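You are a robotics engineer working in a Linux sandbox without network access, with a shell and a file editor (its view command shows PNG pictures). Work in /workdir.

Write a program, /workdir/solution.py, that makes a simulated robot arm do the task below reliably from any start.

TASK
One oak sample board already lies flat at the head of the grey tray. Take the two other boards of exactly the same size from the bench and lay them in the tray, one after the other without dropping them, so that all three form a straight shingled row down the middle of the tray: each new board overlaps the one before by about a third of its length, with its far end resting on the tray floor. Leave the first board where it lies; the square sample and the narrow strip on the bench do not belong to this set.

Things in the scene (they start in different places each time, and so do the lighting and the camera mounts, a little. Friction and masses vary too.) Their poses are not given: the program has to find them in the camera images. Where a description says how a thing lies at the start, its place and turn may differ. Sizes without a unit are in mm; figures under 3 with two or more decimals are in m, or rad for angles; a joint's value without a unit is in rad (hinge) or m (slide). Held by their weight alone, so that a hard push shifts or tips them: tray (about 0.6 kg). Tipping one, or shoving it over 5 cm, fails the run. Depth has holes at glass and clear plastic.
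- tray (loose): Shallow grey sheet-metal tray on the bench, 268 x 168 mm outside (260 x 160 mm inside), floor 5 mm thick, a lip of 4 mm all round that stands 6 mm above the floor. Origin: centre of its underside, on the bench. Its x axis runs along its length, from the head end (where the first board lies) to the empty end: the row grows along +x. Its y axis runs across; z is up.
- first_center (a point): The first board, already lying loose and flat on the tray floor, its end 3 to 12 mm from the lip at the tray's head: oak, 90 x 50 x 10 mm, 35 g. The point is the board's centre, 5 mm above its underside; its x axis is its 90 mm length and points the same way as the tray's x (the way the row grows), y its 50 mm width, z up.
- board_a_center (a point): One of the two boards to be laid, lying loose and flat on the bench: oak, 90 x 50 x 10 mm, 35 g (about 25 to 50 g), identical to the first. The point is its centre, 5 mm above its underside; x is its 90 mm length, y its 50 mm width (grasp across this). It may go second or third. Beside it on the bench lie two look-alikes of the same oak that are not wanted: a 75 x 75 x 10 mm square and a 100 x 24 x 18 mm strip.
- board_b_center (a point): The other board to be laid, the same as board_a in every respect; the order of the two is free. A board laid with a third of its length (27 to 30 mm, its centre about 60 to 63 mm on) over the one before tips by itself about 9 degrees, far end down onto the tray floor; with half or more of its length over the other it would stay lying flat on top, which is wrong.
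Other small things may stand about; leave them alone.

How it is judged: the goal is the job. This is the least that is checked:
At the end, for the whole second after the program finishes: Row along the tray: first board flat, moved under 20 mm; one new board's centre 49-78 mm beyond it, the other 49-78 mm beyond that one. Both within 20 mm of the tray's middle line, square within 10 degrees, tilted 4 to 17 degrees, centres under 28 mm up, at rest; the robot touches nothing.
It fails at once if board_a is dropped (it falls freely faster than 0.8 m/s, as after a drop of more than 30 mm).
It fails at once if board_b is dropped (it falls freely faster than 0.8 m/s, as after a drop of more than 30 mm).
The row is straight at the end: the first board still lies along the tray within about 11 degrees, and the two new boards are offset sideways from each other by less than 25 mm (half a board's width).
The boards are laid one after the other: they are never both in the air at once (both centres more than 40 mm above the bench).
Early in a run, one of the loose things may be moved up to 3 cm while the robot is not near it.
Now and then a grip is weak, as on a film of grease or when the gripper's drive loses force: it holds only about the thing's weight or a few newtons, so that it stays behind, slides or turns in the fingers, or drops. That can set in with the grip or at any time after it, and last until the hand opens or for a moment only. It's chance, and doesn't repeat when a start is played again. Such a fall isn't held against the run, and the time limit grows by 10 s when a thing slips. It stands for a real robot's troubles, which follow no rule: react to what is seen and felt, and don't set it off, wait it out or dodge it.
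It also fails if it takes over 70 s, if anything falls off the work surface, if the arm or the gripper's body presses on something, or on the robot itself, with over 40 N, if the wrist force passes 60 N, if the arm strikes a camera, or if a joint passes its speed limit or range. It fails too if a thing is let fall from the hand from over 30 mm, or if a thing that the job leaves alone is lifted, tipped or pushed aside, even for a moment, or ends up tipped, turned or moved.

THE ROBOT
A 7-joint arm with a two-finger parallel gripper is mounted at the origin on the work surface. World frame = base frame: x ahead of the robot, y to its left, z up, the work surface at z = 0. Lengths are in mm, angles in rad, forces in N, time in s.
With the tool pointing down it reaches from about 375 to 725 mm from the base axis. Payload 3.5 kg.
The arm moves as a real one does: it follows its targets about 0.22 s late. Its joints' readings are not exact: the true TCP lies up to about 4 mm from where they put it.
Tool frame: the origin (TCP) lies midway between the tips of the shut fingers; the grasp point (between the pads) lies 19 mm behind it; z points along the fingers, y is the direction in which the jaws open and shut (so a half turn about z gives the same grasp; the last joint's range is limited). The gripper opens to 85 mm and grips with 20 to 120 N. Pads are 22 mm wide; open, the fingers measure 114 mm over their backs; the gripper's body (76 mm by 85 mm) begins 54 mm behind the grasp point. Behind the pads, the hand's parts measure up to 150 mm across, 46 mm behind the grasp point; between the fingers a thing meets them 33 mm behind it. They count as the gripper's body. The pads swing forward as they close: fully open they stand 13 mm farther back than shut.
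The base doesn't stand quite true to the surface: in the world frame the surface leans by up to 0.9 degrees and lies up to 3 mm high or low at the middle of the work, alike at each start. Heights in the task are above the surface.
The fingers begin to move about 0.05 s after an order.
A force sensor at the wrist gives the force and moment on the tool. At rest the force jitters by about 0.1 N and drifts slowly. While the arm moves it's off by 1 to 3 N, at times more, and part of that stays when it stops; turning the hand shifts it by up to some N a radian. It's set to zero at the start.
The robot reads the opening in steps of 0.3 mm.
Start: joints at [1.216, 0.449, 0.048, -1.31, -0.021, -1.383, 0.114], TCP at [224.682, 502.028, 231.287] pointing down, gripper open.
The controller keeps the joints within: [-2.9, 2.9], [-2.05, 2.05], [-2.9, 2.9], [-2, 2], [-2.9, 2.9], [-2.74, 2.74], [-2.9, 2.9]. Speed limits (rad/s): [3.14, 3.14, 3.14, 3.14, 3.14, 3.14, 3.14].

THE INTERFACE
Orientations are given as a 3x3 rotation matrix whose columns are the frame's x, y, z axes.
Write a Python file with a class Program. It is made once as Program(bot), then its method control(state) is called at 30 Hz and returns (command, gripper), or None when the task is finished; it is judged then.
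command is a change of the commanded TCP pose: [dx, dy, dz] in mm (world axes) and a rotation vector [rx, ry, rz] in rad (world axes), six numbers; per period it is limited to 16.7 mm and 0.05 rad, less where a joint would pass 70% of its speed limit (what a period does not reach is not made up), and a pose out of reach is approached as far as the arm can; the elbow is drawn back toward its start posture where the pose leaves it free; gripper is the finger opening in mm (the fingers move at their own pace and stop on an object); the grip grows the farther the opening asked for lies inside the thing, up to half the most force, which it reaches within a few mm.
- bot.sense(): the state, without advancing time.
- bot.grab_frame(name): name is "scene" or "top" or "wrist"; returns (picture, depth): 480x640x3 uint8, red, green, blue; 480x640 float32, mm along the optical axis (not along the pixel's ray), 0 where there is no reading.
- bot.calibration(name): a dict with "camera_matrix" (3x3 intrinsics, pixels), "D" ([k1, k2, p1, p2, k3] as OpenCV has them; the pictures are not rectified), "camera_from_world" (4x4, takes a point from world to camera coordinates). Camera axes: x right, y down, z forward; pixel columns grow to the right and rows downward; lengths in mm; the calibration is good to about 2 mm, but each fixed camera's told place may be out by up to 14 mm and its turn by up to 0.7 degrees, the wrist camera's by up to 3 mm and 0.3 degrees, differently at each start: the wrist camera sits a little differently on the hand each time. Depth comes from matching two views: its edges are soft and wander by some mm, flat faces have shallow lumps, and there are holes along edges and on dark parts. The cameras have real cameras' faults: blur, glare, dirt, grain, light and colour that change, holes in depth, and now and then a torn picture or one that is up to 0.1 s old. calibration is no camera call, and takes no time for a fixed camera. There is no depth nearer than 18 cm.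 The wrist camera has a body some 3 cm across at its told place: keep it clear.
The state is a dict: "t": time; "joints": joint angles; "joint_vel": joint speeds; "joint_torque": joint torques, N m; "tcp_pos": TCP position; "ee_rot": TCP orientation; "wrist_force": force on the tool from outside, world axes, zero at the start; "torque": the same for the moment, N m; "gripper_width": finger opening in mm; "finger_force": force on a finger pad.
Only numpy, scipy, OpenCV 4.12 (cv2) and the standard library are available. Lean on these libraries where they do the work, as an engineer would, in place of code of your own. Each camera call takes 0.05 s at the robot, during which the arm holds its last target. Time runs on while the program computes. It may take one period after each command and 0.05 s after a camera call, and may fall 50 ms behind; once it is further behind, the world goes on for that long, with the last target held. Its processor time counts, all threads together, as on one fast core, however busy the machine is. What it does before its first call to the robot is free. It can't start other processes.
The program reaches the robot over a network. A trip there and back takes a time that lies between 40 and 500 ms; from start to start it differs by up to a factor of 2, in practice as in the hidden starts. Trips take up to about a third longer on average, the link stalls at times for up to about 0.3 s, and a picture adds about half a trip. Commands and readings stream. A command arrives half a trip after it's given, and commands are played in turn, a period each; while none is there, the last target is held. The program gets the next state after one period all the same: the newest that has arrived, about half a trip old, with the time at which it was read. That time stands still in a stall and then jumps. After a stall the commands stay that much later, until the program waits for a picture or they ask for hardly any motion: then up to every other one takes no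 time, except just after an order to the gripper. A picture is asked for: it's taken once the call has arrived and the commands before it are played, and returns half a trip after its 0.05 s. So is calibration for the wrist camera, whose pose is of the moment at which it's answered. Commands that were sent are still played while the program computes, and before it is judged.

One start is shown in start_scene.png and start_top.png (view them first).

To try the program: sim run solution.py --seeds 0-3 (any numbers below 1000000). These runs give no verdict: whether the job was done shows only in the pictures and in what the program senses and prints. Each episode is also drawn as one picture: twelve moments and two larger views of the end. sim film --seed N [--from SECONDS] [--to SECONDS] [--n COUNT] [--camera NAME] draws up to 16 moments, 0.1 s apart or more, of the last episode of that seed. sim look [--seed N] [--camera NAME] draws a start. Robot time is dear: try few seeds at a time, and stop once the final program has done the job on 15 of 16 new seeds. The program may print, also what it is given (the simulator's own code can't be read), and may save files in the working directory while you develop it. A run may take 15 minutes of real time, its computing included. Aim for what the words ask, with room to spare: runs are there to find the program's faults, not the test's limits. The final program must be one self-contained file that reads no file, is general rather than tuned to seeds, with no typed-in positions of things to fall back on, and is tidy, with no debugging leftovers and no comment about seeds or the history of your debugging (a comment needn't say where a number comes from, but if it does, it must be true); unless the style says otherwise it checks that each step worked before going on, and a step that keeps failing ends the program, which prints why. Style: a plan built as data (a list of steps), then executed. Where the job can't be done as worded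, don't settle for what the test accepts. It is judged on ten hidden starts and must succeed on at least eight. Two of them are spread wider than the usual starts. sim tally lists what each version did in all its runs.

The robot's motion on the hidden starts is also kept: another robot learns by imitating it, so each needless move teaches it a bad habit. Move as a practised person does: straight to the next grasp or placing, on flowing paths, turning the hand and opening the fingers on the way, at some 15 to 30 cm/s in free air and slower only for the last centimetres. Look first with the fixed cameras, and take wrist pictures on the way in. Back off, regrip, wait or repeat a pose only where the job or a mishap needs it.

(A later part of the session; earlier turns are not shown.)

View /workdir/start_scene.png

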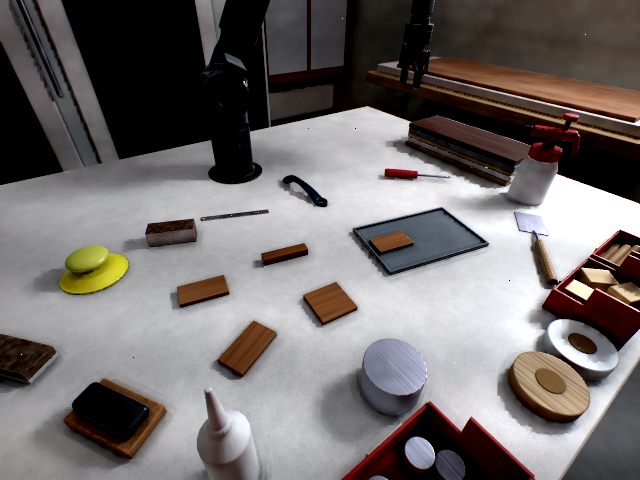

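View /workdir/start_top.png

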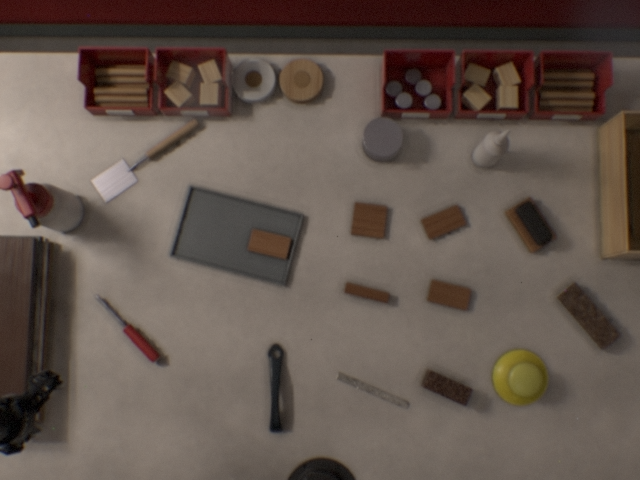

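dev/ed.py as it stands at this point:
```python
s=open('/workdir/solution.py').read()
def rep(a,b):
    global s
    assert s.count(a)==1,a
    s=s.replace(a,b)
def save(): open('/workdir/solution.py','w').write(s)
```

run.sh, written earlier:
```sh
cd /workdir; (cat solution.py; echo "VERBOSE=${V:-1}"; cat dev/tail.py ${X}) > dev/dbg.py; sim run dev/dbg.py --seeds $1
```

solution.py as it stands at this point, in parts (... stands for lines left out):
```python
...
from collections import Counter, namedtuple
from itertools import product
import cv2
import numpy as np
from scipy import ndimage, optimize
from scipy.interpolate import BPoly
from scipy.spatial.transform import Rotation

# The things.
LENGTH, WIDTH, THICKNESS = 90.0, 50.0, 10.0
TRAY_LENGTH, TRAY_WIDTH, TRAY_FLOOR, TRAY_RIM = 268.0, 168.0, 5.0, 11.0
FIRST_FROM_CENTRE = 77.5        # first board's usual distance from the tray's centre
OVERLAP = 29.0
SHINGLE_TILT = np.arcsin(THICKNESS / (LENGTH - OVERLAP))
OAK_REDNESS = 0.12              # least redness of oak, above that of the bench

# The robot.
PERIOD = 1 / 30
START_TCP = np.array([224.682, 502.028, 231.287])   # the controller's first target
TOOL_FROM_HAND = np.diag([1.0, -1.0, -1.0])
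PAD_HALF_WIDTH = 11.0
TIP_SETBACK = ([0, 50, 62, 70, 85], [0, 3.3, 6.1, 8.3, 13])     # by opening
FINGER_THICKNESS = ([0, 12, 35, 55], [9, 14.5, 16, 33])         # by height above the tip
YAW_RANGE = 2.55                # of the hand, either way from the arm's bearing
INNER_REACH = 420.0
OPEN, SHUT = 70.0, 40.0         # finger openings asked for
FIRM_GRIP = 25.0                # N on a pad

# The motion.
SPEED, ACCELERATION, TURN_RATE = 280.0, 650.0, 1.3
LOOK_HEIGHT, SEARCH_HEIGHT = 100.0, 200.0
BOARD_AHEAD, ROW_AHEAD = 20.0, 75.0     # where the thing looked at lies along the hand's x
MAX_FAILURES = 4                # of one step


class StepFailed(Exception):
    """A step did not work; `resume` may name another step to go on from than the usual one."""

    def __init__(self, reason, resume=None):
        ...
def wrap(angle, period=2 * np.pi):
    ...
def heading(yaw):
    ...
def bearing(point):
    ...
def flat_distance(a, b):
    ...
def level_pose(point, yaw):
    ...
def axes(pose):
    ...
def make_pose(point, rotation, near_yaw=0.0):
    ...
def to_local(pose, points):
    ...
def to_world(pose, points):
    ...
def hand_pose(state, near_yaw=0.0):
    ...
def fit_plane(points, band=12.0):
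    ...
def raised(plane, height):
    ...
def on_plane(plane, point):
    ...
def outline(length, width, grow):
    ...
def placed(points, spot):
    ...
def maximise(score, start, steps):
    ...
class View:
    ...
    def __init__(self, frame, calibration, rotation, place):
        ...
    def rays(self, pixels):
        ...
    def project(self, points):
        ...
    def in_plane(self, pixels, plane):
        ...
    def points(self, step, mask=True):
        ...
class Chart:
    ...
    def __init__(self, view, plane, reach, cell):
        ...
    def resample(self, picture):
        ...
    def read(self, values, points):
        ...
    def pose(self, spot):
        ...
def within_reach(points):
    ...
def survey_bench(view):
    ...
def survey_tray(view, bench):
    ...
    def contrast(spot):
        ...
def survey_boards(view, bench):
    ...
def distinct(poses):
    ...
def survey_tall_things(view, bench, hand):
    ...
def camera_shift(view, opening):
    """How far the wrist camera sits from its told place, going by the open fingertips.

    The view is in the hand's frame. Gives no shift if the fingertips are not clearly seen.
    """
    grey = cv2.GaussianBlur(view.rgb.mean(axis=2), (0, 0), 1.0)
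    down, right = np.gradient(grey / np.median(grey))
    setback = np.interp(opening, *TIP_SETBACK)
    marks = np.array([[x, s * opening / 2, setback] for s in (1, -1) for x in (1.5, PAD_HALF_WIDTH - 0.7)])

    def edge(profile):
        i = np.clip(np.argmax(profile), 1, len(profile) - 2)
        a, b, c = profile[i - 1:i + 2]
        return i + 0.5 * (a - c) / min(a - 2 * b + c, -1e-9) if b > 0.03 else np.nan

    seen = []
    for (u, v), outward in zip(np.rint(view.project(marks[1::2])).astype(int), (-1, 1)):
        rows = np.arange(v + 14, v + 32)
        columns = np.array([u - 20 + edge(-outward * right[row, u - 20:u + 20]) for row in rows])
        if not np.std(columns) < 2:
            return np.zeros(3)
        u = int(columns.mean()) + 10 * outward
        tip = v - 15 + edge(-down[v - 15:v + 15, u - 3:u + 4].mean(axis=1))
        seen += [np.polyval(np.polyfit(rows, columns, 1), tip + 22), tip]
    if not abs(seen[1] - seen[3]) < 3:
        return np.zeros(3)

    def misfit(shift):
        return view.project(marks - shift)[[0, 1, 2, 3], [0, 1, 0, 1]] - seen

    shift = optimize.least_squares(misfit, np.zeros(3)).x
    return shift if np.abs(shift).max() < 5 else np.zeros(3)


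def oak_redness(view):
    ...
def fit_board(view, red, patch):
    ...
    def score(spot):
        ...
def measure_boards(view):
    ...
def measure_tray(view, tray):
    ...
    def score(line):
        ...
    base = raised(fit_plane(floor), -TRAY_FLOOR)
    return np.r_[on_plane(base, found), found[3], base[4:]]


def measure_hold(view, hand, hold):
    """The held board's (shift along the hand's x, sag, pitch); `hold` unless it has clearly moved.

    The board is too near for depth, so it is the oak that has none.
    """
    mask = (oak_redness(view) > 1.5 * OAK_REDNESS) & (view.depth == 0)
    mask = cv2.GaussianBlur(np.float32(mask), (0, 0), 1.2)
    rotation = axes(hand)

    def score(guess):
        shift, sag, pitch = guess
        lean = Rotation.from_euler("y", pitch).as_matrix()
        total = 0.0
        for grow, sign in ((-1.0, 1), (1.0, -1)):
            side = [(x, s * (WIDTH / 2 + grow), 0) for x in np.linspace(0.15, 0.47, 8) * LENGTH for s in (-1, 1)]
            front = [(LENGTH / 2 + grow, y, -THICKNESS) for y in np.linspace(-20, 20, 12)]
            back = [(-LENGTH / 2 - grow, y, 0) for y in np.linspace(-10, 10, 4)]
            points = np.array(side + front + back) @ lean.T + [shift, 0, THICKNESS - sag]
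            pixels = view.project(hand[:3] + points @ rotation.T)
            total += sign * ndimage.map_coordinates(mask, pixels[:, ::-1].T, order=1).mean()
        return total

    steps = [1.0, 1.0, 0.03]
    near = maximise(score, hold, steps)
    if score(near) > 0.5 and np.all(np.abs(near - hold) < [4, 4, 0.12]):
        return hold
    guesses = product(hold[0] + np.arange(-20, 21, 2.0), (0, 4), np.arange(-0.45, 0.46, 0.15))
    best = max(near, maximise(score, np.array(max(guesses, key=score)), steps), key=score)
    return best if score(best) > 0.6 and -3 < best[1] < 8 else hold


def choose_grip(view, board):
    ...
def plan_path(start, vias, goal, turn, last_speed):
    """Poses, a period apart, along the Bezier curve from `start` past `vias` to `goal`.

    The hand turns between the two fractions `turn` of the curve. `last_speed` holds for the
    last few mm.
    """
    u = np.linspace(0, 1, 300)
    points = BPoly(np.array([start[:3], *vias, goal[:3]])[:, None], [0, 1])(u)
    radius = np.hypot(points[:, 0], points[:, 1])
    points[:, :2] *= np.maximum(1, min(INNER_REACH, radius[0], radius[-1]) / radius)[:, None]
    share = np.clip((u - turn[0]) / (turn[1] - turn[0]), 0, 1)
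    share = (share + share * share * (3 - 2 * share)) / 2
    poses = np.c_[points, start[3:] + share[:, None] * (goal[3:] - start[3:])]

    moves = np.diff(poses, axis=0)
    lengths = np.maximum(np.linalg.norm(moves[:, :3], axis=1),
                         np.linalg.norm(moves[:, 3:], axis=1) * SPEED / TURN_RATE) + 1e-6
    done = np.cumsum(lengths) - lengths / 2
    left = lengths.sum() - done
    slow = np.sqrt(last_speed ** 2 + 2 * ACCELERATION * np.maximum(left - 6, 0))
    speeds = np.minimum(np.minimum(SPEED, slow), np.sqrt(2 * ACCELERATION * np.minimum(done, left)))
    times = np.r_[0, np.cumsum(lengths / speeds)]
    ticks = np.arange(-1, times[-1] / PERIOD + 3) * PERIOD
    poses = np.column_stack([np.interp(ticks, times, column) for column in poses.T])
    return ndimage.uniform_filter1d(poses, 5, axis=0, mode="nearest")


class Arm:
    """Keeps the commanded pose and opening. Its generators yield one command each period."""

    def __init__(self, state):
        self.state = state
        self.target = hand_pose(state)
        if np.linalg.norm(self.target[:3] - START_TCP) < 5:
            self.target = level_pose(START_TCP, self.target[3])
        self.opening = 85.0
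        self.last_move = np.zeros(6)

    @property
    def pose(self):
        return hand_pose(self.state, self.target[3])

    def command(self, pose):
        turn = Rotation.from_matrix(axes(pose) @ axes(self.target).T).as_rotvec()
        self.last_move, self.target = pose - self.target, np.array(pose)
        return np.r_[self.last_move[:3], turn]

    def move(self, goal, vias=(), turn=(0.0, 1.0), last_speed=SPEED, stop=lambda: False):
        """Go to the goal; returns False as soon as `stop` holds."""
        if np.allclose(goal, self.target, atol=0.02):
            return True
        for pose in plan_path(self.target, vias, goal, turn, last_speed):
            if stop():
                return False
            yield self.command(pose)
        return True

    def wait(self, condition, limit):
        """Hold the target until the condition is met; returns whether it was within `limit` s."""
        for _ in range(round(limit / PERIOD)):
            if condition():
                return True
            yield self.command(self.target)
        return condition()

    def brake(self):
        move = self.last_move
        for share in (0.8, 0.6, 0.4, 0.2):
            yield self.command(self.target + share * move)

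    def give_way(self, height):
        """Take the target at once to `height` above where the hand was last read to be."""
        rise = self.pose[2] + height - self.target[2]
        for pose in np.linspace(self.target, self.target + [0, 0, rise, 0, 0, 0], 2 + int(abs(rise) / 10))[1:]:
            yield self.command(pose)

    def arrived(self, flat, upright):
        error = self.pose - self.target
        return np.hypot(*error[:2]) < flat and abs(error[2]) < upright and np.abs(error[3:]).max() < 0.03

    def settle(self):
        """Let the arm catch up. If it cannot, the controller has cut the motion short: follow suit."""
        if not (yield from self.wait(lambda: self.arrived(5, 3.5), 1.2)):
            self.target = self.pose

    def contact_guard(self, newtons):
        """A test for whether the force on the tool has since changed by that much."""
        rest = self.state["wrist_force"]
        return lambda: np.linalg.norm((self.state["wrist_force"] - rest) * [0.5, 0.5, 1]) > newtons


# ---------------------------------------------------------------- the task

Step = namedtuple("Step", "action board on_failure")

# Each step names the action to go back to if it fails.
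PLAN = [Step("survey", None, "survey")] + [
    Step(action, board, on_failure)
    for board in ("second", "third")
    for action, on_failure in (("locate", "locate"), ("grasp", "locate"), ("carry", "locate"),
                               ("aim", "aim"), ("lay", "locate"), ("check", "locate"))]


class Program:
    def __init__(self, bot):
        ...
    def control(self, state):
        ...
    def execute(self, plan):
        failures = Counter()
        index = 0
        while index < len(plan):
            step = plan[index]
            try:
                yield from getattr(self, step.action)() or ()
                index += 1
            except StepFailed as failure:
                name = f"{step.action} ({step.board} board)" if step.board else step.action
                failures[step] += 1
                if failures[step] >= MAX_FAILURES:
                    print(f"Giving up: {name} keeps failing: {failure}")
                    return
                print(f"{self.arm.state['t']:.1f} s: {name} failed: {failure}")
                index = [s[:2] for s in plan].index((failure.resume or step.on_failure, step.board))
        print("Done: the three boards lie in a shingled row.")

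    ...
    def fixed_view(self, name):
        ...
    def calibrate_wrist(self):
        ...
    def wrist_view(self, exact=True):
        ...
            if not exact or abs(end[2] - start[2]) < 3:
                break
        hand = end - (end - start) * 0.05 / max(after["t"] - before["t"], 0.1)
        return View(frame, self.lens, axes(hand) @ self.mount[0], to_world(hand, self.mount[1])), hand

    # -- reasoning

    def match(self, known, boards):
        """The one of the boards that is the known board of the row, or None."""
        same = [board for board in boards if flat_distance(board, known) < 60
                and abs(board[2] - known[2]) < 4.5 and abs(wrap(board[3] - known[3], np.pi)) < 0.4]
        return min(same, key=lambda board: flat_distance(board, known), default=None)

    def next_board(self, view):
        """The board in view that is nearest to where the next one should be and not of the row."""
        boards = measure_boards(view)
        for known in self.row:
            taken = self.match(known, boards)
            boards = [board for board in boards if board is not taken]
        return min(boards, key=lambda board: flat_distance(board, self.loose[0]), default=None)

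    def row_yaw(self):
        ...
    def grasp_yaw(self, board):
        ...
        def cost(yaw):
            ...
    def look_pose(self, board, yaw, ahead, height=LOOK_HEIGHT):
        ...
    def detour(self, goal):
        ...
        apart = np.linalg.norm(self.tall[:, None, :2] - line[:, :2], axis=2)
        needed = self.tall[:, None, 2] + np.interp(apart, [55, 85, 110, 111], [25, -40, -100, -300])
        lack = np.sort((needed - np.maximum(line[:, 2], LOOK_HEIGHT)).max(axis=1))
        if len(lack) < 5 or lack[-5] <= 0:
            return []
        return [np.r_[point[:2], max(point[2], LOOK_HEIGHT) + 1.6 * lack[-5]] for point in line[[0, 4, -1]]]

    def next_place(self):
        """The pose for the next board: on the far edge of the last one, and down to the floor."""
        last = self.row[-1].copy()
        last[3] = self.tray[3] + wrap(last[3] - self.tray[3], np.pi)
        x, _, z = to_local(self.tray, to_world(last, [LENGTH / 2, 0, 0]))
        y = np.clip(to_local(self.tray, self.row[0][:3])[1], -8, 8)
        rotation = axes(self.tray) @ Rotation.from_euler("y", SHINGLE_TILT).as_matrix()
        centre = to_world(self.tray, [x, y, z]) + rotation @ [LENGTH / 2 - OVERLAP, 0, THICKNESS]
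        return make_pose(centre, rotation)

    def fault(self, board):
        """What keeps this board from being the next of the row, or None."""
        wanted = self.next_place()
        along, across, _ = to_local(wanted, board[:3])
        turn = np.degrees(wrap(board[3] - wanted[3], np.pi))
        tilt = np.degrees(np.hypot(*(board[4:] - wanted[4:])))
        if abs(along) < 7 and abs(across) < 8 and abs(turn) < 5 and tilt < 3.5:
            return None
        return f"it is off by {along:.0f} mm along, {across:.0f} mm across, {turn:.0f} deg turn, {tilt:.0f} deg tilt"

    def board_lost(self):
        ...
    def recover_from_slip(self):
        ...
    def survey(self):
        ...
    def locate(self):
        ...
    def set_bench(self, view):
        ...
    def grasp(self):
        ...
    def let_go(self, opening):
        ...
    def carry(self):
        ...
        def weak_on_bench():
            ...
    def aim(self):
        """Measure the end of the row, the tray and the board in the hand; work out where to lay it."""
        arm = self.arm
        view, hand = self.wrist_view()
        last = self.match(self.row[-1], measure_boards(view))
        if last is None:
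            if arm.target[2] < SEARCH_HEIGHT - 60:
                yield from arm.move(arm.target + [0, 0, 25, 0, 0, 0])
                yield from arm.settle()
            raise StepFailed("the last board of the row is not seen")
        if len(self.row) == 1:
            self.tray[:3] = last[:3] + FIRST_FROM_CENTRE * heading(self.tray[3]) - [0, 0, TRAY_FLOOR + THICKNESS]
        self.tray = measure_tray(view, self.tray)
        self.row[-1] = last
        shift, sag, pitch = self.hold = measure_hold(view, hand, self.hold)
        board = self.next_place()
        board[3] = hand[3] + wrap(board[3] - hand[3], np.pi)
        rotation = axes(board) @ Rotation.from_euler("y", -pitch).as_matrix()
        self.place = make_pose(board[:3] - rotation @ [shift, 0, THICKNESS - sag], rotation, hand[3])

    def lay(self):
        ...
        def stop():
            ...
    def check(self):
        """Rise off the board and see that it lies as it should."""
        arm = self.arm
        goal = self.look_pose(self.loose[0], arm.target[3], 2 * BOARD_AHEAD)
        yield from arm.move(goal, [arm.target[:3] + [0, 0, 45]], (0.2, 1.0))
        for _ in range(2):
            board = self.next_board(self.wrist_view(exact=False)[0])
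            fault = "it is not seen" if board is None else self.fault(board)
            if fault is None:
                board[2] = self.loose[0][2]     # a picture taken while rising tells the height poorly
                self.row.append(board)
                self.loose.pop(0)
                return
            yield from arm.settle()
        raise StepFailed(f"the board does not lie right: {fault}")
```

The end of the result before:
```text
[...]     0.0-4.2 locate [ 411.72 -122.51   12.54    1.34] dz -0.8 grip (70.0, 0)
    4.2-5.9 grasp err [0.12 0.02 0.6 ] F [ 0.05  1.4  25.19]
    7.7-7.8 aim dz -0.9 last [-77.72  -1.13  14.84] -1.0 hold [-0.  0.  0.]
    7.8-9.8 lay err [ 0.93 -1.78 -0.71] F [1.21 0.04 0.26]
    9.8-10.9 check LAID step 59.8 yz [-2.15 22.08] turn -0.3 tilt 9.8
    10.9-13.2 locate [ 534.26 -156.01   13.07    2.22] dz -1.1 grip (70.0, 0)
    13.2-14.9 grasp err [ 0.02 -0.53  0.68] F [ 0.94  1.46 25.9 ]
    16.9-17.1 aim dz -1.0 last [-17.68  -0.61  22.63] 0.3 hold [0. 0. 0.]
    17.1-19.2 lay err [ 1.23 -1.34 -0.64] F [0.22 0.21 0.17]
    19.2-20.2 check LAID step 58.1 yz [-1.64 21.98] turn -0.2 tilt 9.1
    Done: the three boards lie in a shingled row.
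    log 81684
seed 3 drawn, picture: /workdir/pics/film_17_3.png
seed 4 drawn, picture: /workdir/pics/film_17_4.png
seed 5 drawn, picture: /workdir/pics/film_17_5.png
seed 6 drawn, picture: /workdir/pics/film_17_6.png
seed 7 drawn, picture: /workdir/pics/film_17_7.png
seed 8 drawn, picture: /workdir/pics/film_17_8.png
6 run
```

```bash
cd /workdir; cat > dev/off2.py <<'E'
import pickle,glob,sys,time
sys.path.insert(0,'.')
import solution
from solution import *
np.set_printoptions(suppress=True,precision=2,linewidth=170)
om=solution.maximise;rec=[]
def mx(sc,st,sp):
    r=om(sc,st,sp);rec.append((r,sc(r)));return r
solution.maximise=mx;ims=[]
for f in sorted(glob.glob('dev/logs/*.pkl')):
    d=pickle.load(open(f,'rb'));R,p=d['mount'];L=d['log']
    for fr in d['frames']:
        if fr['tag']=='aim':
            h=hand_pose(fr['b']);v=View(fr['f'],fr['c'],axes(h)@R,to_world(h,p));rec.clear();measure_hold(v,h,np.zeros(3))
            i=fr['i'];j=i
            while j<len(L) and L[j][0] in('lay','aim'):j+=1
            F=np.array([l[1]['wrist_force'] for l in L[i:j+3]])-L[i][1]['wrist_force'];n=np.linalg.norm(F*[.5,.5,1],axis=1)
            k=i-1
            while L[k][0]!='grasp':k-=1
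            m=k
            while L[m][0]=='grasp':m-=1
            G=np.array([l[1]['wrist_force'] for l in L[m:k] if l[1]['gripper_width']>55])-L[m][1]['wrist_force']
            print(f[9:],rec[0][0],round(rec[0][1],2),'lay free %.1f end %.1f'%(n[:-20].max(),n[-20:].max()),'grasp %.1f'%np.linalg.norm(G*[.5,.5,1],axis=1).max(),'picmove',fr['b']['tcp_pos']-fr['a']['tcp_pos'])
            im=fr['f'][0][...,::-1].astype(float);im=np.clip(im*140/np.percentile(im,75),0,255).astype(np.uint8).copy()
            for q in v.project(to_world(h,[[45,25,10],[45,-25,10],[45,25,0],[45,-25,0],[-45,25,10],[-45,-25,10],[15,25,10],[15,-25,10]])):cv2.circle(im,tuple(np.rint(q).astype(int).tolist()),1,(0,255,0))
            ims.append(im[:,160:480])
n=len(ims)//6*6
cv2.imwrite('dev/a.png',np.vstack([np.hstack(ims[i:i+6]) for i in range(0,min(n,18),6)]))
E
python3 dev/off2.py
```

View /workdir/dev/a.png

```text
21490.pkl [ 0.23  1.04 -0.01] 0.94 lay free 1.7 end 0.9 grasp 2.0 picmove [ 1.67  2.38 -0.28]
21490.pkl [-0.9   1.82 -0.01] 0.9 lay free 1.5 end 1.6 grasp 2.0 picmove [ 2.02  4.06 -0.66]
2832.pkl [-0.01  1.76  0.01] 0.92 lay free 1.9 end 2.0 grasp 1.1 picmove [ 0.72  2.76 -0.59]
2832.pkl [-1.14  1.54 -0.01] 0.83 lay free 2.0 end 1.2 grasp 2.1 picmove [-1.01  2.97  0.44]
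38312.pkl [-0.93  2.14 -0.01] 0.92 lay free 2.8 end 7.7 grasp 1.4 picmove [-3.57 -0.06 -0.75]
38312.pkl [-0.58  0.95 -0.01] 0.95 lay free 2.0 end 0.7 grasp 2.3 picmove [-0.04  3.41 -1.05]
4543.pkl [-1.08  2.84  0.01] 0.89 lay free 2.2 end 6.0 grasp 2.3 picmove [ 2.57  0.54 -0.37]
4543.pkl [-0.89 -0.76 -0.01] 0.91 lay free 2.2 end 0.8 grasp 2.0 picmove [-0.04  0.82 -0.81]
53785.pkl [-1.46  3.74  0.  ] 0.95 lay free 1.7 end 1.0 grasp 1.6 picmove [ 0.17  2.71 -0.95]
53785.pkl [ 1.25  4.09 -0.01] 0.93 lay free 1.7 end 0.6 grasp 2.1 picmove [-2.64  1.47 -0.57]
69037.pkl [-0.92  2.84  0.  ] 0.89 lay free 2.0 end 1.4 grasp 1.1 picmove [ 0.99  2.85 -0.42]
69037.pkl [-0.56  3.01 -0.  ] 0.94 lay free 1.9 end 1.2 grasp 3.1 picmove [-2.24  3.01 -0.13]
71991.pkl [-0.94  4.67  0.  ] 0.95 lay free 2.6 end 1.6 grasp 1.7 picmove [ 3.72 -0.59 -0.32]
71991.pkl [-1.23  4.14 -0.  ] 0.9 lay free 2.3 end 1.2 grasp 1.8 picmove [-0.83  3.09 -0.05]
74396.pkl [-0.14  0.66  0.05] 0.91 lay free 1.8 end 1.1 grasp 2.3 picmove [-0.25  3.17 -0.17]
74396.pkl [-1.13  1.3   0.01] 0.87 lay free 1.9 end 0.8 grasp 1.9 picmove [-1.87  2.75 -0.33]
81684.pkl [-0.66  2.84  0.01] 0.95 lay free 1.9 end 6.8 grasp 1.9 picmove [ 1.89  1.91 -0.19]
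81684.pkl [ 0.24  2.14 -0.01] 0.92 lay free 2.1 end 6.2 grasp 1.9 picmove [ 0.26  2.98 -0.59]
```

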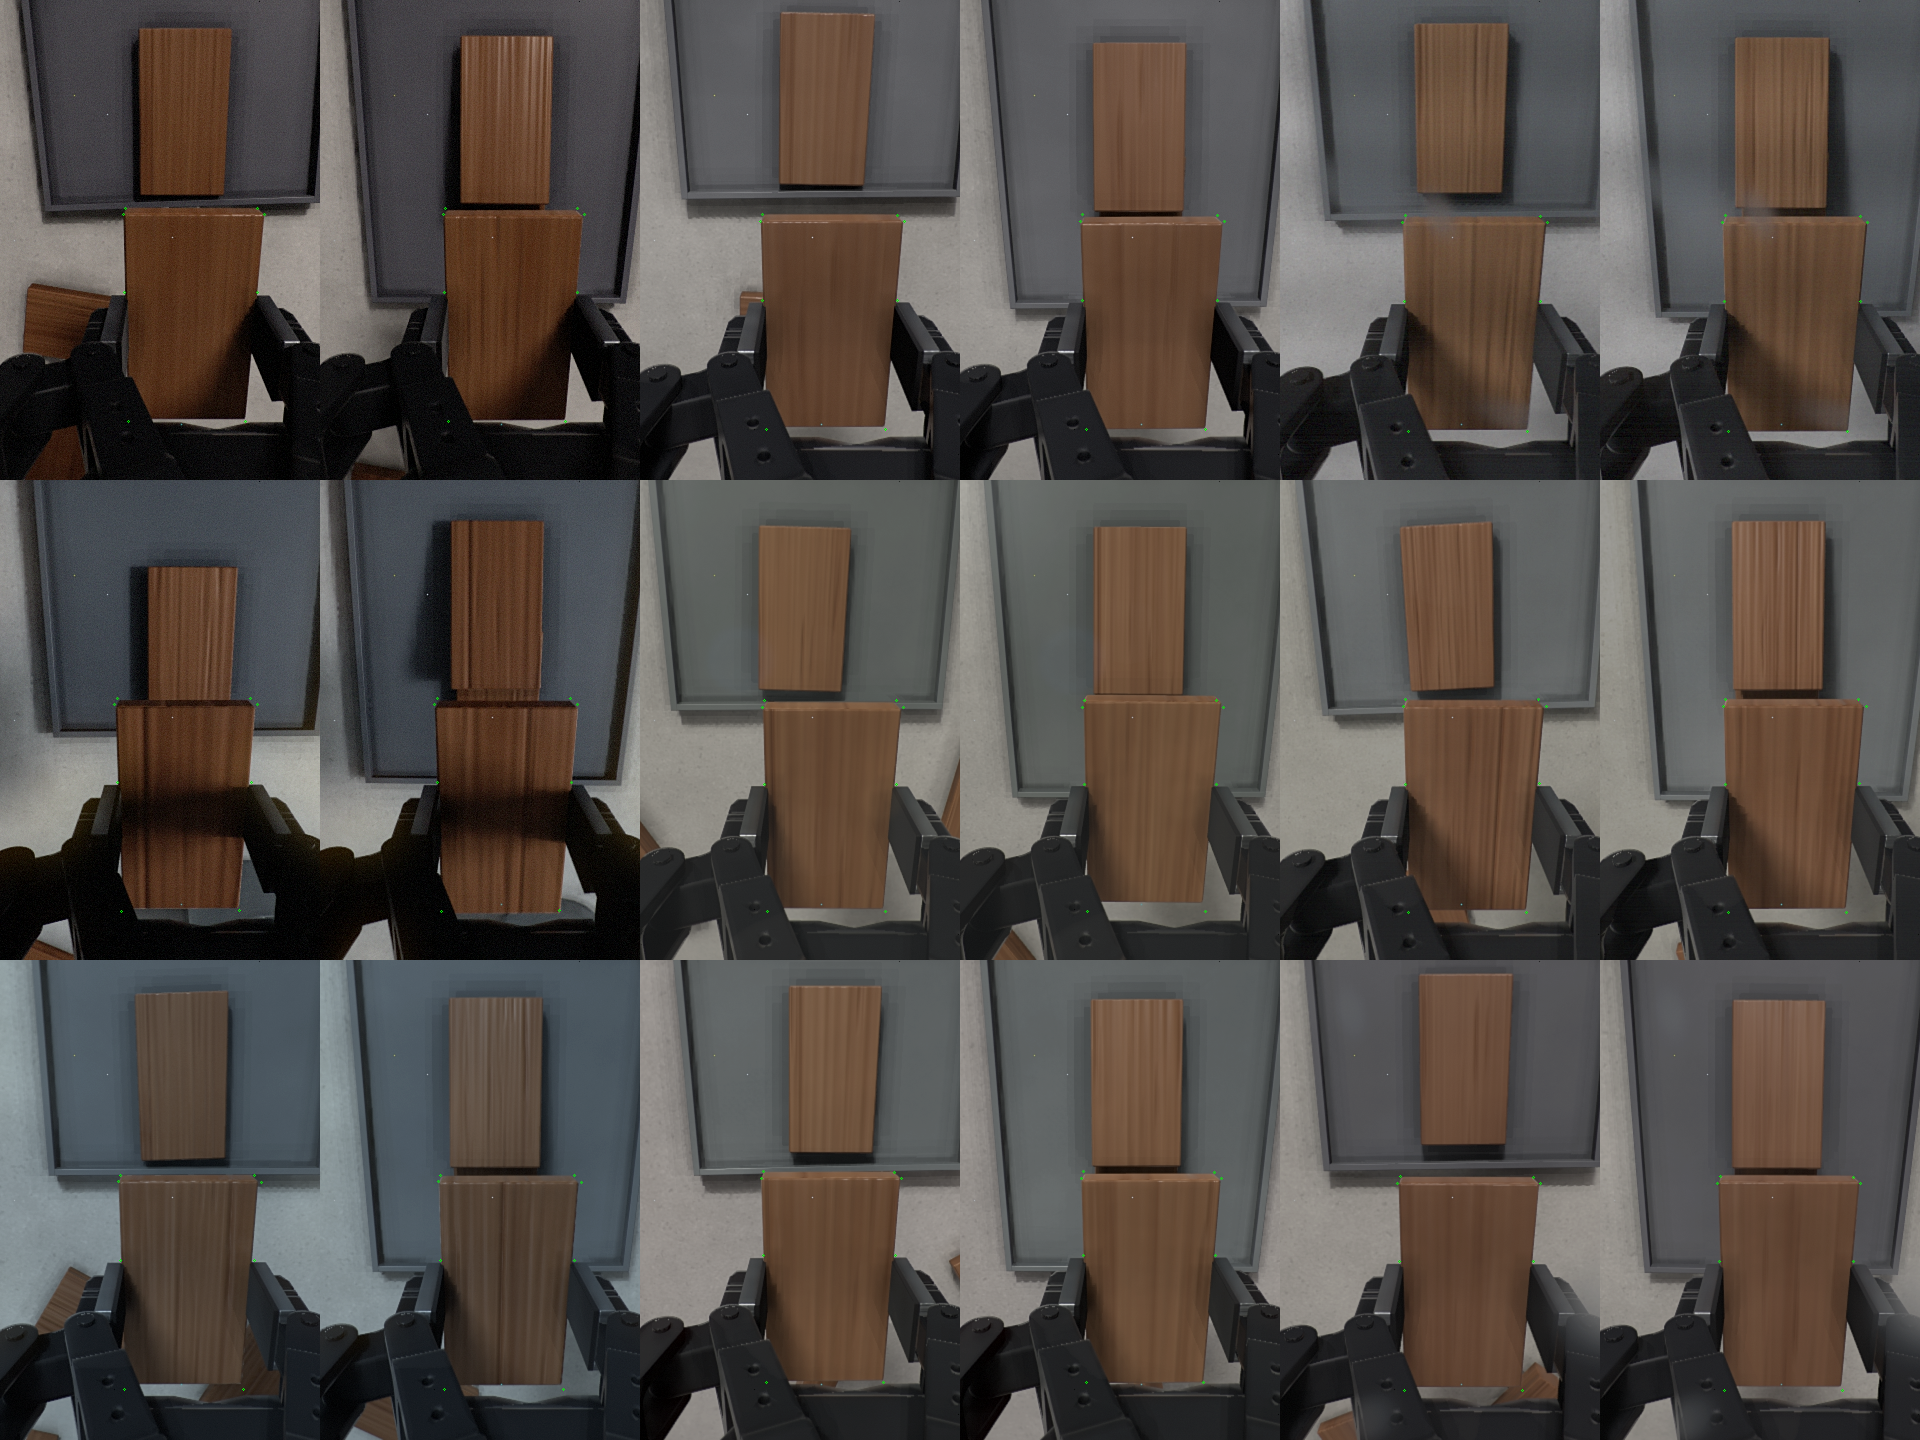

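```bash
cd /workdir; python3 - <<'E'
import sys;sys.path.insert(0,'dev')
from ed import *
rep('''    setback = np.interp(opening, *TIP_SETBACK)
    marks = np.array([[x, s * opening / 2, setback] for s in (1, -1) for x in (1.5, PAD_HALF_WIDTH - 0.7)])
''','''    # Two marks on each tip's inner edge, drawn in a little for the pads' rounded corners.
    setback = np.interp(opening, *TIP_SETBACK) + 0.7
    marks = np.array([[x, s * opening / 2, setback] for s in (1, -1) for x in (1.0, PAD_HALF_WIDTH - 1.2)])
''')
rep("((-1.0, 1), (1.0, -1))","((-1.4, 1), (0.6, -1))")
rep('''    The board is too near for depth, so it is the oak that has none.''','''    The board is too near for depth, so it is the oak that has none. That patch looks slightly
    smaller than the board.''')
save()
E
cat > dev/inj.py <<'E'

_Q=Program
class Program(_Q):
    def __init__(s,bot):
        _Q.__init__(s,bot);s.ev=list(EVENTS);s.n=0;s.open=0;s.last='';s.weak=False
    def control(s,st):
        if s.weak:
            st=dict(st,finger_force=2.0)
            if s.arm.opening>50:s.weak=False
        r=_Q.control(s,st)
        s.n=s.n+1 if s.tag==s.last else 0;s.last=s.tag
        if r is None:return r
        if s.ev and s.ev[0][:2]==(len(s.row),s.tag):
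            _,_,kind,w=s.ev[0]
            go=s.n>=w if kind!='near' else s.n>12 and flat_distance(s.arm.pose,s.row[-1])<w
            if go:
                s.ev.pop(0);print('INJECT',kind,st['t'],st['tcp_pos'])
                if kind=='weak':s.weak=True
                elif kind=='off':s.extra=np.r_[heading(s.tray[3])*-22,0,0,0]+[0,0,4,0,0,0];s.arm.target=s.arm.target;s.k=10
                else:s.open=5
        if getattr(s,'k',0)>0:
            s.k-=1;r=(r[0]+s.extra/10,r[1])
            if s.k==0:s.back=10
        if getattr(s,'back',0)>0 and s.tag=='check' and s.n>8:
            s.back-=1;r=(r[0]-s.extra/10,r[1])
        if s.open>0:s.open-=1;return r[0],56
        return r
E
(echo "EVENTS=[(1,'carry','weak',2),(1,'carry','drop',28),(2,'lay','drop',25)]"; cat dev/inj.py) > dev/i1.py
(echo "EVENTS=[(1,'carry','near',110),(2,'lay','off',2)]"; cat dev/inj.py) > dev/i2.py
(echo "EVENTS=[(1,'lay','drop',14),(2,'lay','drop',0)]"; cat dev/inj.py) > dev/i3.py
X=dev/i1.py sh dev/run.sh 9-9; X=dev/i2.py sh dev/run.sh 10-10;X=dev/i3.py sh dev/run.sh 11-11
```

```text
seed 9: ran (36.24 s, 0.63 s of it while the program computed)
  peaks (forces smoothed over 0.04 s; joint_speed as a share of its limit): {'wrist_N': 20.37, 'joint_speed': 0.3}
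  printed:
    0.0-0.0 survey tray [671.85 127.25  -3.49   1.76] loose [ 522.68 -358.52   11.31    0.44] [ 640.31 -234.08   10.44    0.58] mount [ 0.11  1.16 -0.7 ]
    0.0-4.8 locate [ 502.82 -345.64   16.54    0.44] dz 0.3 grip (70.0, 0)
    4.8-6.5 grasp err [-0.4   0.02 -0.65] F [-4.62  7.37 27.84]
    INJECT weak 6.5833 [ 503.17 -346.28    6.14]
    6.8 s: carry (second board) failed: the grip went weak
    6.8-7.3 grasp err [-0.05 -0.04  0.02] F [ 0.72  1.68 18.26]
    INJECT drop 8.2417 [ 515.17 -324.86   75.4 ]
    8.8 s: carry (second board) failed: the board slipped out of the fingers
    8.8-10.2 locate [ 537.14 -277.52   16.16    1.04] dz 0.6 grip (70.0, 0)
    10.2-11.9 grasp err [ 0.29 -0.67  0.59] F [ 0.23  1.1  25.22]
    12.5 s: carry (second board) failed: the grip went weak
    12.5-13.3 grasp err [0.12 0.56 0.62] F [-0.59 -1.25  9.24]
    15.5-15.7 aim dz 1.0 last [-77.62   3.93  14.84] 2.7 hold [0. 0. 0.]
    15.7-17.8 lay err [-0.66 -0.36 -1.32] F [-0.22  0.37 -0.47]
    17.8-19.0 check LAID step 62.3 yz [ 4.56 22.1 ] turn 0.1 tilt 9.8
    19.0-21.3 locate [ 632.93 -238.85   15.9     0.58] dz 0.4 grip (70.0, 0)
    21.3-22.9 grasp err [-0.22  0.02  0.24] F [-1.46 -0.07  6.12]
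    25.1-25.3 aim dz 1.1 last [-18.69   5.97  22.94] -1.2 hold [-0.  0.  0.]
    INJECT drop 26.2333 [664.29 110.48  84.1 ]
    26.9 s: lay (third board) failed: the board slipped out of the fingers
    26.9-28.3 locate [658.98 182.38  23.72   1.74] dz 12.9 grip (70.0, 0)
    28.3-30.0 grasp err [ 0.29 -0.45  0.64] F [-0.06  0.45  4.62]
    31.5-31.7 aim dz 1.2 last [-19.59   4.13  22.85] -1.4 hold [0. 0. 0.]
    31.7-33.7 lay err [ 0.26 -0.54  0.17] F [-0.2   0.33 -0.04]
    33.7-34.8 check LAID step 61.1 yz [ 6.03 22.11] turn 0.8 tilt 8.6
    Done: the three boards lie in a shingled row.
    log 65467
seed 9 drawn, picture: /workdir/pics/film_18_9.png
1 run
seed 10: ran (34.53 s, 0.84 s of it while the program computed)
  peaks (forces smoothed over 0.04 s; joint_speed as a share of its limit): {'wrist_N': 19.93, 'joint_speed': 0.35}
  printed:
    0.0-0.0 survey tray [511.63  98.23  -5.47   1.32] loose [ 355.43 -267.98    5.43    0.83] [ 624.9  -122.14    4.7     3.  ] mount [ 1.92 -2.01  1.54]
    0.0-4.6 locate [ 360.91 -272.13   15.29    0.85] dz 0.5 grip (70.0, 0)
    4.6-6.3 grasp err [0.15 0.04 0.59] F [ 0.36  1.18 22.97]
    INJECT near 8.0167 [466.53 -64.08 100.75]
    8.3-8.4 aim dz 0.4 last [-77.65  -4.08  14.91] 2.5 hold [-0.  0.  0.]
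    8.7 s: lay (second board) failed: the board slipped out of the fingers
    8.7-9.5 locate [483.77 -40.27  26.07   1.34] dz 13.4 grip (70.0, 0)
    9.5-11.1 grasp err [ 0.08 -0.07  0.49] F [-0.94 -0.7  14.96]
    12.3-12.7 aim dz 0.4 last [-77.63  -4.09  14.84] 3.3 hold [0. 0. 0.]
    12.7-14.7 lay err [ 0.54 -0.55 -0.77] F [-0.14 -0.19  0.03]
    14.7-15.8 check LAID step 58.0 yz [-4.18 22.02] turn 0.1 tilt 8.9
    15.8-17.8 locate [ 617.8  -114.25   13.78    3.01] dz -0.3 grip (70.0, 0)
    17.8-19.4 grasp err [-0.49 -0.   -0.57] F [ 0.01 -0.02  2.26]
    21.6-21.7 aim dz 0.6 last [-17.42  -3.87  22.74] -1.0 hold [-0.  0.  0.]
    INJECT off 21.8667 [497.33  15.49 100.15]
    21.7-24.2 lay err [ -5.04 -21.41   4.04] F [-0.15 -0.3  -0.01]
    25.4 s: check (third board) failed: the board does not lie right: it is off by -21 mm along, -0 mm across, 1 deg turn, 0 deg tilt
    25.4-26.2 locate [525.03 131.25  27.05   1.35] dz 16.2 grip (70.0, 0)
    26.2-28.2 grasp err [ 0.13 -0.12  0.47] F [1.11 0.4  6.22]
    29.8-29.9 aim dz 0.4 last [-19.01  -3.51  22.72] -0.8 hold [0. 0. 0.]
    29.9-32.0 lay err [0.78 0.07 0.39] F [ 0.09 -0.34  0.08]
    32.0-33.1 check LAID step 62.0 yz [-3.62 22.17] turn -0.1 tilt 9.7
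    Done: the three boards lie in a shingled row.
    log 47039
seed 10 drawn, picture: /workdir/pics/film_19_10.png
1 run
seed 11: ran (35.23 s, 0.71 s of it while the program computed)
  peaks (forces smoothed over 0.04 s; joint_speed as a share of its limit): {'wrist_N': 16.61, 'joint_speed': 0.42}
  printed:
    0.0-0.0 survey tray [571.18 150.85   0.2    1.24] loose [ 571.79 -281.67   14.82    0.97] [ 654.08 -205.48   13.68    2.07] mount [2.51 0.82 0.83]
    0.0-4.8 locate [ 597.17 -303.25   15.3     0.98] dz -0.8 grip (70.0, 0)
    4.8-6.5 grasp err [-0.13 -0.04  0.24] F [-0.76 -0.39  2.49]
    7.0 s: carry (second board) failed: the grip went weak
    7.0-7.6 grasp err [-0.08 -0.01  0.82] F [-0.09  0.31  2.35]
    9.7-9.9 aim dz -0.3 last [-77.64   3.81  14.9 ] -1.0 hold [-0.  0.  0.]
    INJECT drop 10.4167 [518.97  12.56  98.72]
    11.0 s: lay (second board) failed: the board slipped out of the fingers
    11.0-12.1 locate [532.94  23.78  23.04   1.23] dz 10.9 grip (70.0, 0)
    12.1-13.9 grasp err [-0.09  0.21  0.18] F [-0.24  0.21  4.42]
    14.4 s: carry (second board) failed: the grip went weak
    14.4-15.3 grasp err [ 0.44 -0.34  0.32] F [-0.37 -0.81 11.07]
    16.6-16.8 aim dz -0.6 last [-77.57   4.92  14.95] -1.7 hold [0. 0. 0.]
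    16.8-18.9 lay err [ 0.43 -0.11  0.32] F [0.03 0.3  0.5 ]
    18.9-20.0 check LAID step 58.6 yz [ 4.1  22.18] turn -0.1 tilt 10.1
    20.0-22.2 locate [ 673.21 -206.3    14.17    2.08] dz -1.1 grip (70.0, 0)
    22.2-23.9 grasp err [-0.58 -0.03  0.21] F [-0.51  1.67 31.28]
    26.0-26.2 aim dz -0.8 last [-19.47   4.8   23.03] -0.3 hold [-0.  0.  0.]
    INJECT drop 26.025 [558.77  58.65 100.94]
    26.8 s: lay (third board) failed: the board slipped out of the fingers
    26.8-27.7 locate [551.96  45.29  26.4    1.28] dz 14.4 grip (70.0, 0)
    27.7-29.3 grasp err [ 0.72 -0.93  0.83] F [ 0.87 -0.58  5.21]
    30.4-30.5 aim dz -0.4 last [-17.39   4.91  22.74] 0.3 hold [-0.  0.  0.]
    30.5-32.7 lay err [ 0.41 -0.31  0.18] F [-0.23  0.22  0.19]
    32.7-33.8 check LAID step 59.5 yz [ 4.21 22.14] turn 0.1 tilt 8.9
    Done: the three boards lie in a shingled row.
    log 31767
seed 11 drawn, picture: /workdir/pics/film_20_11.png
1 run
```

```bash
cd /workdir; python3 - <<'E'
import sys;sys.path.insert(0,'dev')
from ed import *
rep("OVERLAP = 29.0","OVERLAP = 28.5")
rep("MAX_FAILURES = 4 ","MAX_FAILURES = 5 ")
rep('''(shift along the hand's x, sag, pitch); `hold` unless it has clearly moved.''','''(shift along the hand's x, sag, pitch), given the `hold` expected.''')
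rep('''    smaller than the board.''','''    smaller than the board, and tells sag and pitch only roughly: they change only if the board
    has clearly moved.''')
rep('''0.12]):
        return hold
''','''0.12]):
        return np.r_[near[0], hold[1:]]
''')
rep('''    def match(self, known, boards):
        """The one of the boards that is the known board of the row, or None."""
        same = [board for board in boards if flat_distance(board, known) < 60
                and abs(board[2] - known[2]) < 4.5 and''','''    def match(self, known, boards, height_error):
        """The one of the boards that is the known board of the row, or None."""
        radius = 75 if known is self.row[0] else 40     # the first may be known from afar only
        same = [board for board in boards if flat_distance(board, known) < radius
                and abs(board[2] - known[2]) < height_error and''')
rep("self.match(known, boards)","self.match(known, boards, 4.5)")
rep("self.match(self.row[-1], measure_boards(view))","self.match(self.row[-1], measure_boards(view), 8)")
rep('''    def next_place(self):
        """The pose for the next board: on the far edge of the last one, and down to the floor."""
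        last = self.row[-1].copy()
        last[3] = self.tray[3] + wrap(last[3] - self.tray[3], np.pi)
        x, _, z = to_local(self.tray, to_world(last, [LENGTH / 2, 0, 0]))
''','''    def place_after(self, board):
        """The pose for the board after this one: on its far edge, and down to the tray's floor."""
        ends = to_local(self.tray, to_world(board, [[LENGTH / 2, 0, 0], [-LENGTH / 2, 0, 0]]))
        x, _, z = max(ends, key=lambda end: end[0])
''')
rep('''    def fault(self, board):
        """What keeps this board from being the next of the row, or None."""
        wanted = self.next_place()
''','''    def fault(self, board, before):
        """What keeps this board from following the one before it in the row, or None."""
        wanted = self.place_after(before)
''')
rep("self.fault(board)","self.fault(board, self.row[-1])")
import ed; ed.s=ed.s.replace("self.next_place()","self.place_after(self.row[-1])")
rep('''                index = [s[:2] for s in plan].index((failure.resume or step.on_failure, step.board))
        print("Done: the three boards lie in a shingled row.")
''','''                index = [s[:2] for s in plan].index((failure.resume or step.on_failure, step.board))
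''')
rep('''("lay", "locate"), ("check", "locate"))]
''','''("lay", "locate"), ("check", "locate"))
] + [Step("report", None, "report")]
''')
ed.s+='''
    def report(self):
        """Say how the row lies. The second board was measured again just before the third was laid."""
        fault = self.fault(self.row[1], self.row[0])
        if fault:
            print(f"The boards are laid, but the second has been disturbed: {fault}")
        else:
            print("Done: the three boards lie in a shingled row.")
'''
save()
E
cat > dev/sv.py <<'E'

PLAN[1:]=[]
E
X=dev/sv.py sh dev/run.sh 100-123 | grep -v -e peaks -e printed -e drawn
```

```text
seed 100: ran (1.84 s, 0.13 s of it while the program computed)
    0.0-0.0 survey tray [570.95  78.72  -3.61   1.26] loose [ 480.95 -258.14   12.42    2.29] [ 618.99 -199.76   11.06    2.37] mount [ 1.93 -0.41 -0.37]
    log 85525
seed 101: ran (1.8 s, 0.12 s of it while the program computed)
    0.0-0.0 survey tray [672.55  55.11  -5.22   1.63] loose [489.93   1.16   4.39   1.66] [ 522.55 -286.28    9.14    0.06] mount [ 1.23  0.1  -0.92]
    log 94390
seed 102: ran (1.73 s, 0.12 s of it while the program computed)
    0.0-0.0 survey tray [522.7  272.4   13.4    1.43] loose [ 424.22 -296.61   25.53    1.32] [ 576.3  -228.73   26.27    2.44] mount [-1.04 -0.51  2.82]
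    log 41720
seed 103: ran (1.86 s, 0.12 s of it while the program computed)
    0.0-0.0 survey tray [553.72 180.46 -11.43   1.83] loose [ 620.83 -236.38   -1.45    1.02] [613.82 -88.21  -1.38   1.93] mount [1.38 1.21 0.21]
    log 70338
seed 104: ran (1.73 s, 0.12 s of it while the program computed)
    0.0-0.0 survey tray [554.29 173.46 -10.06   1.31] loose [474.31 -21.43   2.33   2.19] [ 594.86 -203.95    3.35    2.1 ] mount [ 1.45 -0.9  -0.74]
    log 23263
seed 105: ran (1.77 s, 0.12 s of it while the program computed)
    0.0-0.0 survey tray [642.17 243.54   2.49   1.56] loose [ 425.4  -166.35   11.14    3.09] [655.55   3.81  12.79   1.13] mount [-0.62  2.46 -0.4 ]
    log 68862
seed 106: ran (1.77 s, 0.12 s of it while the program computed)
    0.0-0.0 survey tray [584.28 196.81 -12.42   1.54] loose [ 511.73 -149.26    0.35    1.15] [620.   -73.4    0.19   2.59] mount [-0.14  0.24 -0.85]
    log 36359
seed 107: ran (1.83 s, 0.12 s of it while the program computed)
    0.0-0.0 survey tray [525.5  216.69 -13.31   1.74] loose [ 596.04 -308.22    8.1     0.19] [ 551.6  -125.95    4.04    1.53] mount [0.1  0.65 1.28]
    log 77492
seed 108: ran (1.83 s, 0.13 s of it while the program computed)
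    0.0-0.0 survey tray [566.45  99.31   2.96   1.46] loose [ 597.57 -381.2    20.6     0.43] [ 653.6  -165.99   16.71    1.6 ] mount [ 2.26 -0.44  1.67]
    log 21780
seed 109: ran (1.93 s, 0.12 s of it while the program computed)
    0.0-0.0 survey tray [647.86 250.37  -6.58   1.45] loose [487.37 -41.78   9.6    0.02] [ 533.35 -350.72   16.17    0.05] mount [-0.7   2.62 -0.34]
    log 92349
seed 110: ran (1.9 s, 0.12 s of it while the program computed)
    0.0-0.0 survey tray [530.37 280.7   -6.01   1.57] loose [ 541.75 -163.21    9.94    2.63] [637.4  -21.08   7.34   1.27] mount [ 1.78 -0.09 -1.34]
    log 85775
seed 111: ran (1.89 s, 0.12 s of it while the program computed)
    0.0-0.0 survey tray [480.27 201.48  -7.32   1.67] loose [ 472.77 -273.38   10.1     0.55] [ 575.29 -207.68    8.94    2.56] mount [ 0.96  0.42 -0.21]
    log 43429
seed 112: ran (1.82 s, 0.13 s of it while the program computed)
    0.0-0.0 survey tray [610.89 151.75   9.43   1.24] loose [ 546.78 -141.84   20.06    2.21] [692.27 -81.05  21.51   1.91] mount [-0.46  1.57 -0.57]
    log 9508
seed 113: ran (1.93 s, 0.12 s of it while the program computed)
    0.0-0.0 survey tray [452.64 208.62 -13.77   1.64] loose [ 641.85 -329.75    1.35    2.94] [620.15 -18.22  -1.15   2.2 ] mount [-2.56  0.14  0.08]
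    log 67462
seed 114: ran (1.87 s, 0.13 s of it while the program computed)
    0.0-0.0 survey tray [446.47 462.03  -1.67  -0.  ] loose [422.07 -76.    17.11   2.09] [ 496.29 -257.74   19.94    0.23] mount [ 1.12 -0.07  1.74]
    log 62458
seed 115: ran (2.02 s, 0.12 s of it while the program computed)
    0.0-0.0 survey tray [658.51 256.29  -5.68   1.79] loose [ 413.84 -326.95   12.39    1.87] [ 509.68 -373.94   13.71    1.2 ] mount [-1.02 -0.29  3.37]
    log 41957
seed 116: ran (1.82 s, 0.12 s of it while the program computed)
    0.0-0.0 survey tray [617.21 186.74  -6.38   1.86] loose [ 373.33 -195.74    7.26    1.54] [683.04 -64.62   5.04   2.78] mount [-2.35 -1.69  0.74]
    log 92664
seed 117: ran (2.02 s, 0.12 s of it while the program computed)
    0.0-0.0 survey tray [537.34 151.27   4.33   1.46] loose [ 400.56 -304.19   18.31    2.93] [690.73 -16.77  14.23   2.58] mount [-0.99 -0.02  2.83]
    log 18088
seed 118: ran (1.9 s, 0.12 s of it while the program computed)
    0.0-0.0 survey tray [604.88 119.96   9.29   1.37] loose [ 576.24 -205.7    23.44    2.52] [659.71 -99.23  21.97   2.81] mount [-0.2  -1.14  1.2 ]
    log 93938
seed 119: ran (1.77 s, 0.12 s of it while the program computed)
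    0.0-0.0 survey tray [616.05 128.04  -0.23   1.32] loose [ 363.86 -199.58   11.11    1.89] [ 537.18 -297.45   11.44    1.97] mount [ 2.93  0.55 -1.45]
    log 82706
seed 120: ran (1.87 s, 0.12 s of it while the program computed)
    0.0-0.0 survey tray [600.09 136.09  -6.09   1.68] loose [ 441.42 -292.7    12.76    1.36] [ 621.1  -125.61    9.73    1.53] mount [-0.28 -1.58  0.99]
    log 58165
seed 121: ran (2.07 s, 0.12 s of it while the program computed)
    0.0-0.0 survey tray [630.32  65.92  -1.22   1.62] loose [ 559.28 -225.13   14.29    2.89] [ 623.82 -328.92   16.57    3.12] mount [-1.8   1.72 -0.78]
    log 80986
seed 122: ran (1.73 s, 0.13 s of it while the program computed)
    0.0-0.0 survey tray [602.34 248.26  -9.19   1.35] loose [ 555.89 -169.5     5.1     1.28] [ 661.11 -218.14    4.56    2.85] mount [1.11 0.35 1.92]
    log 35440
seed 123: ran (1.79 s, 0.13 s of it while the program computed)
    0.0-0.0 survey tray [584.09 157.88   9.45   1.36] loose [ 407.37 -379.66   20.88    1.76] [ 575.16 -197.1    21.17    2.36] mount [ 0.58 -0.46 -1.09]
    log 86854
24 run
```

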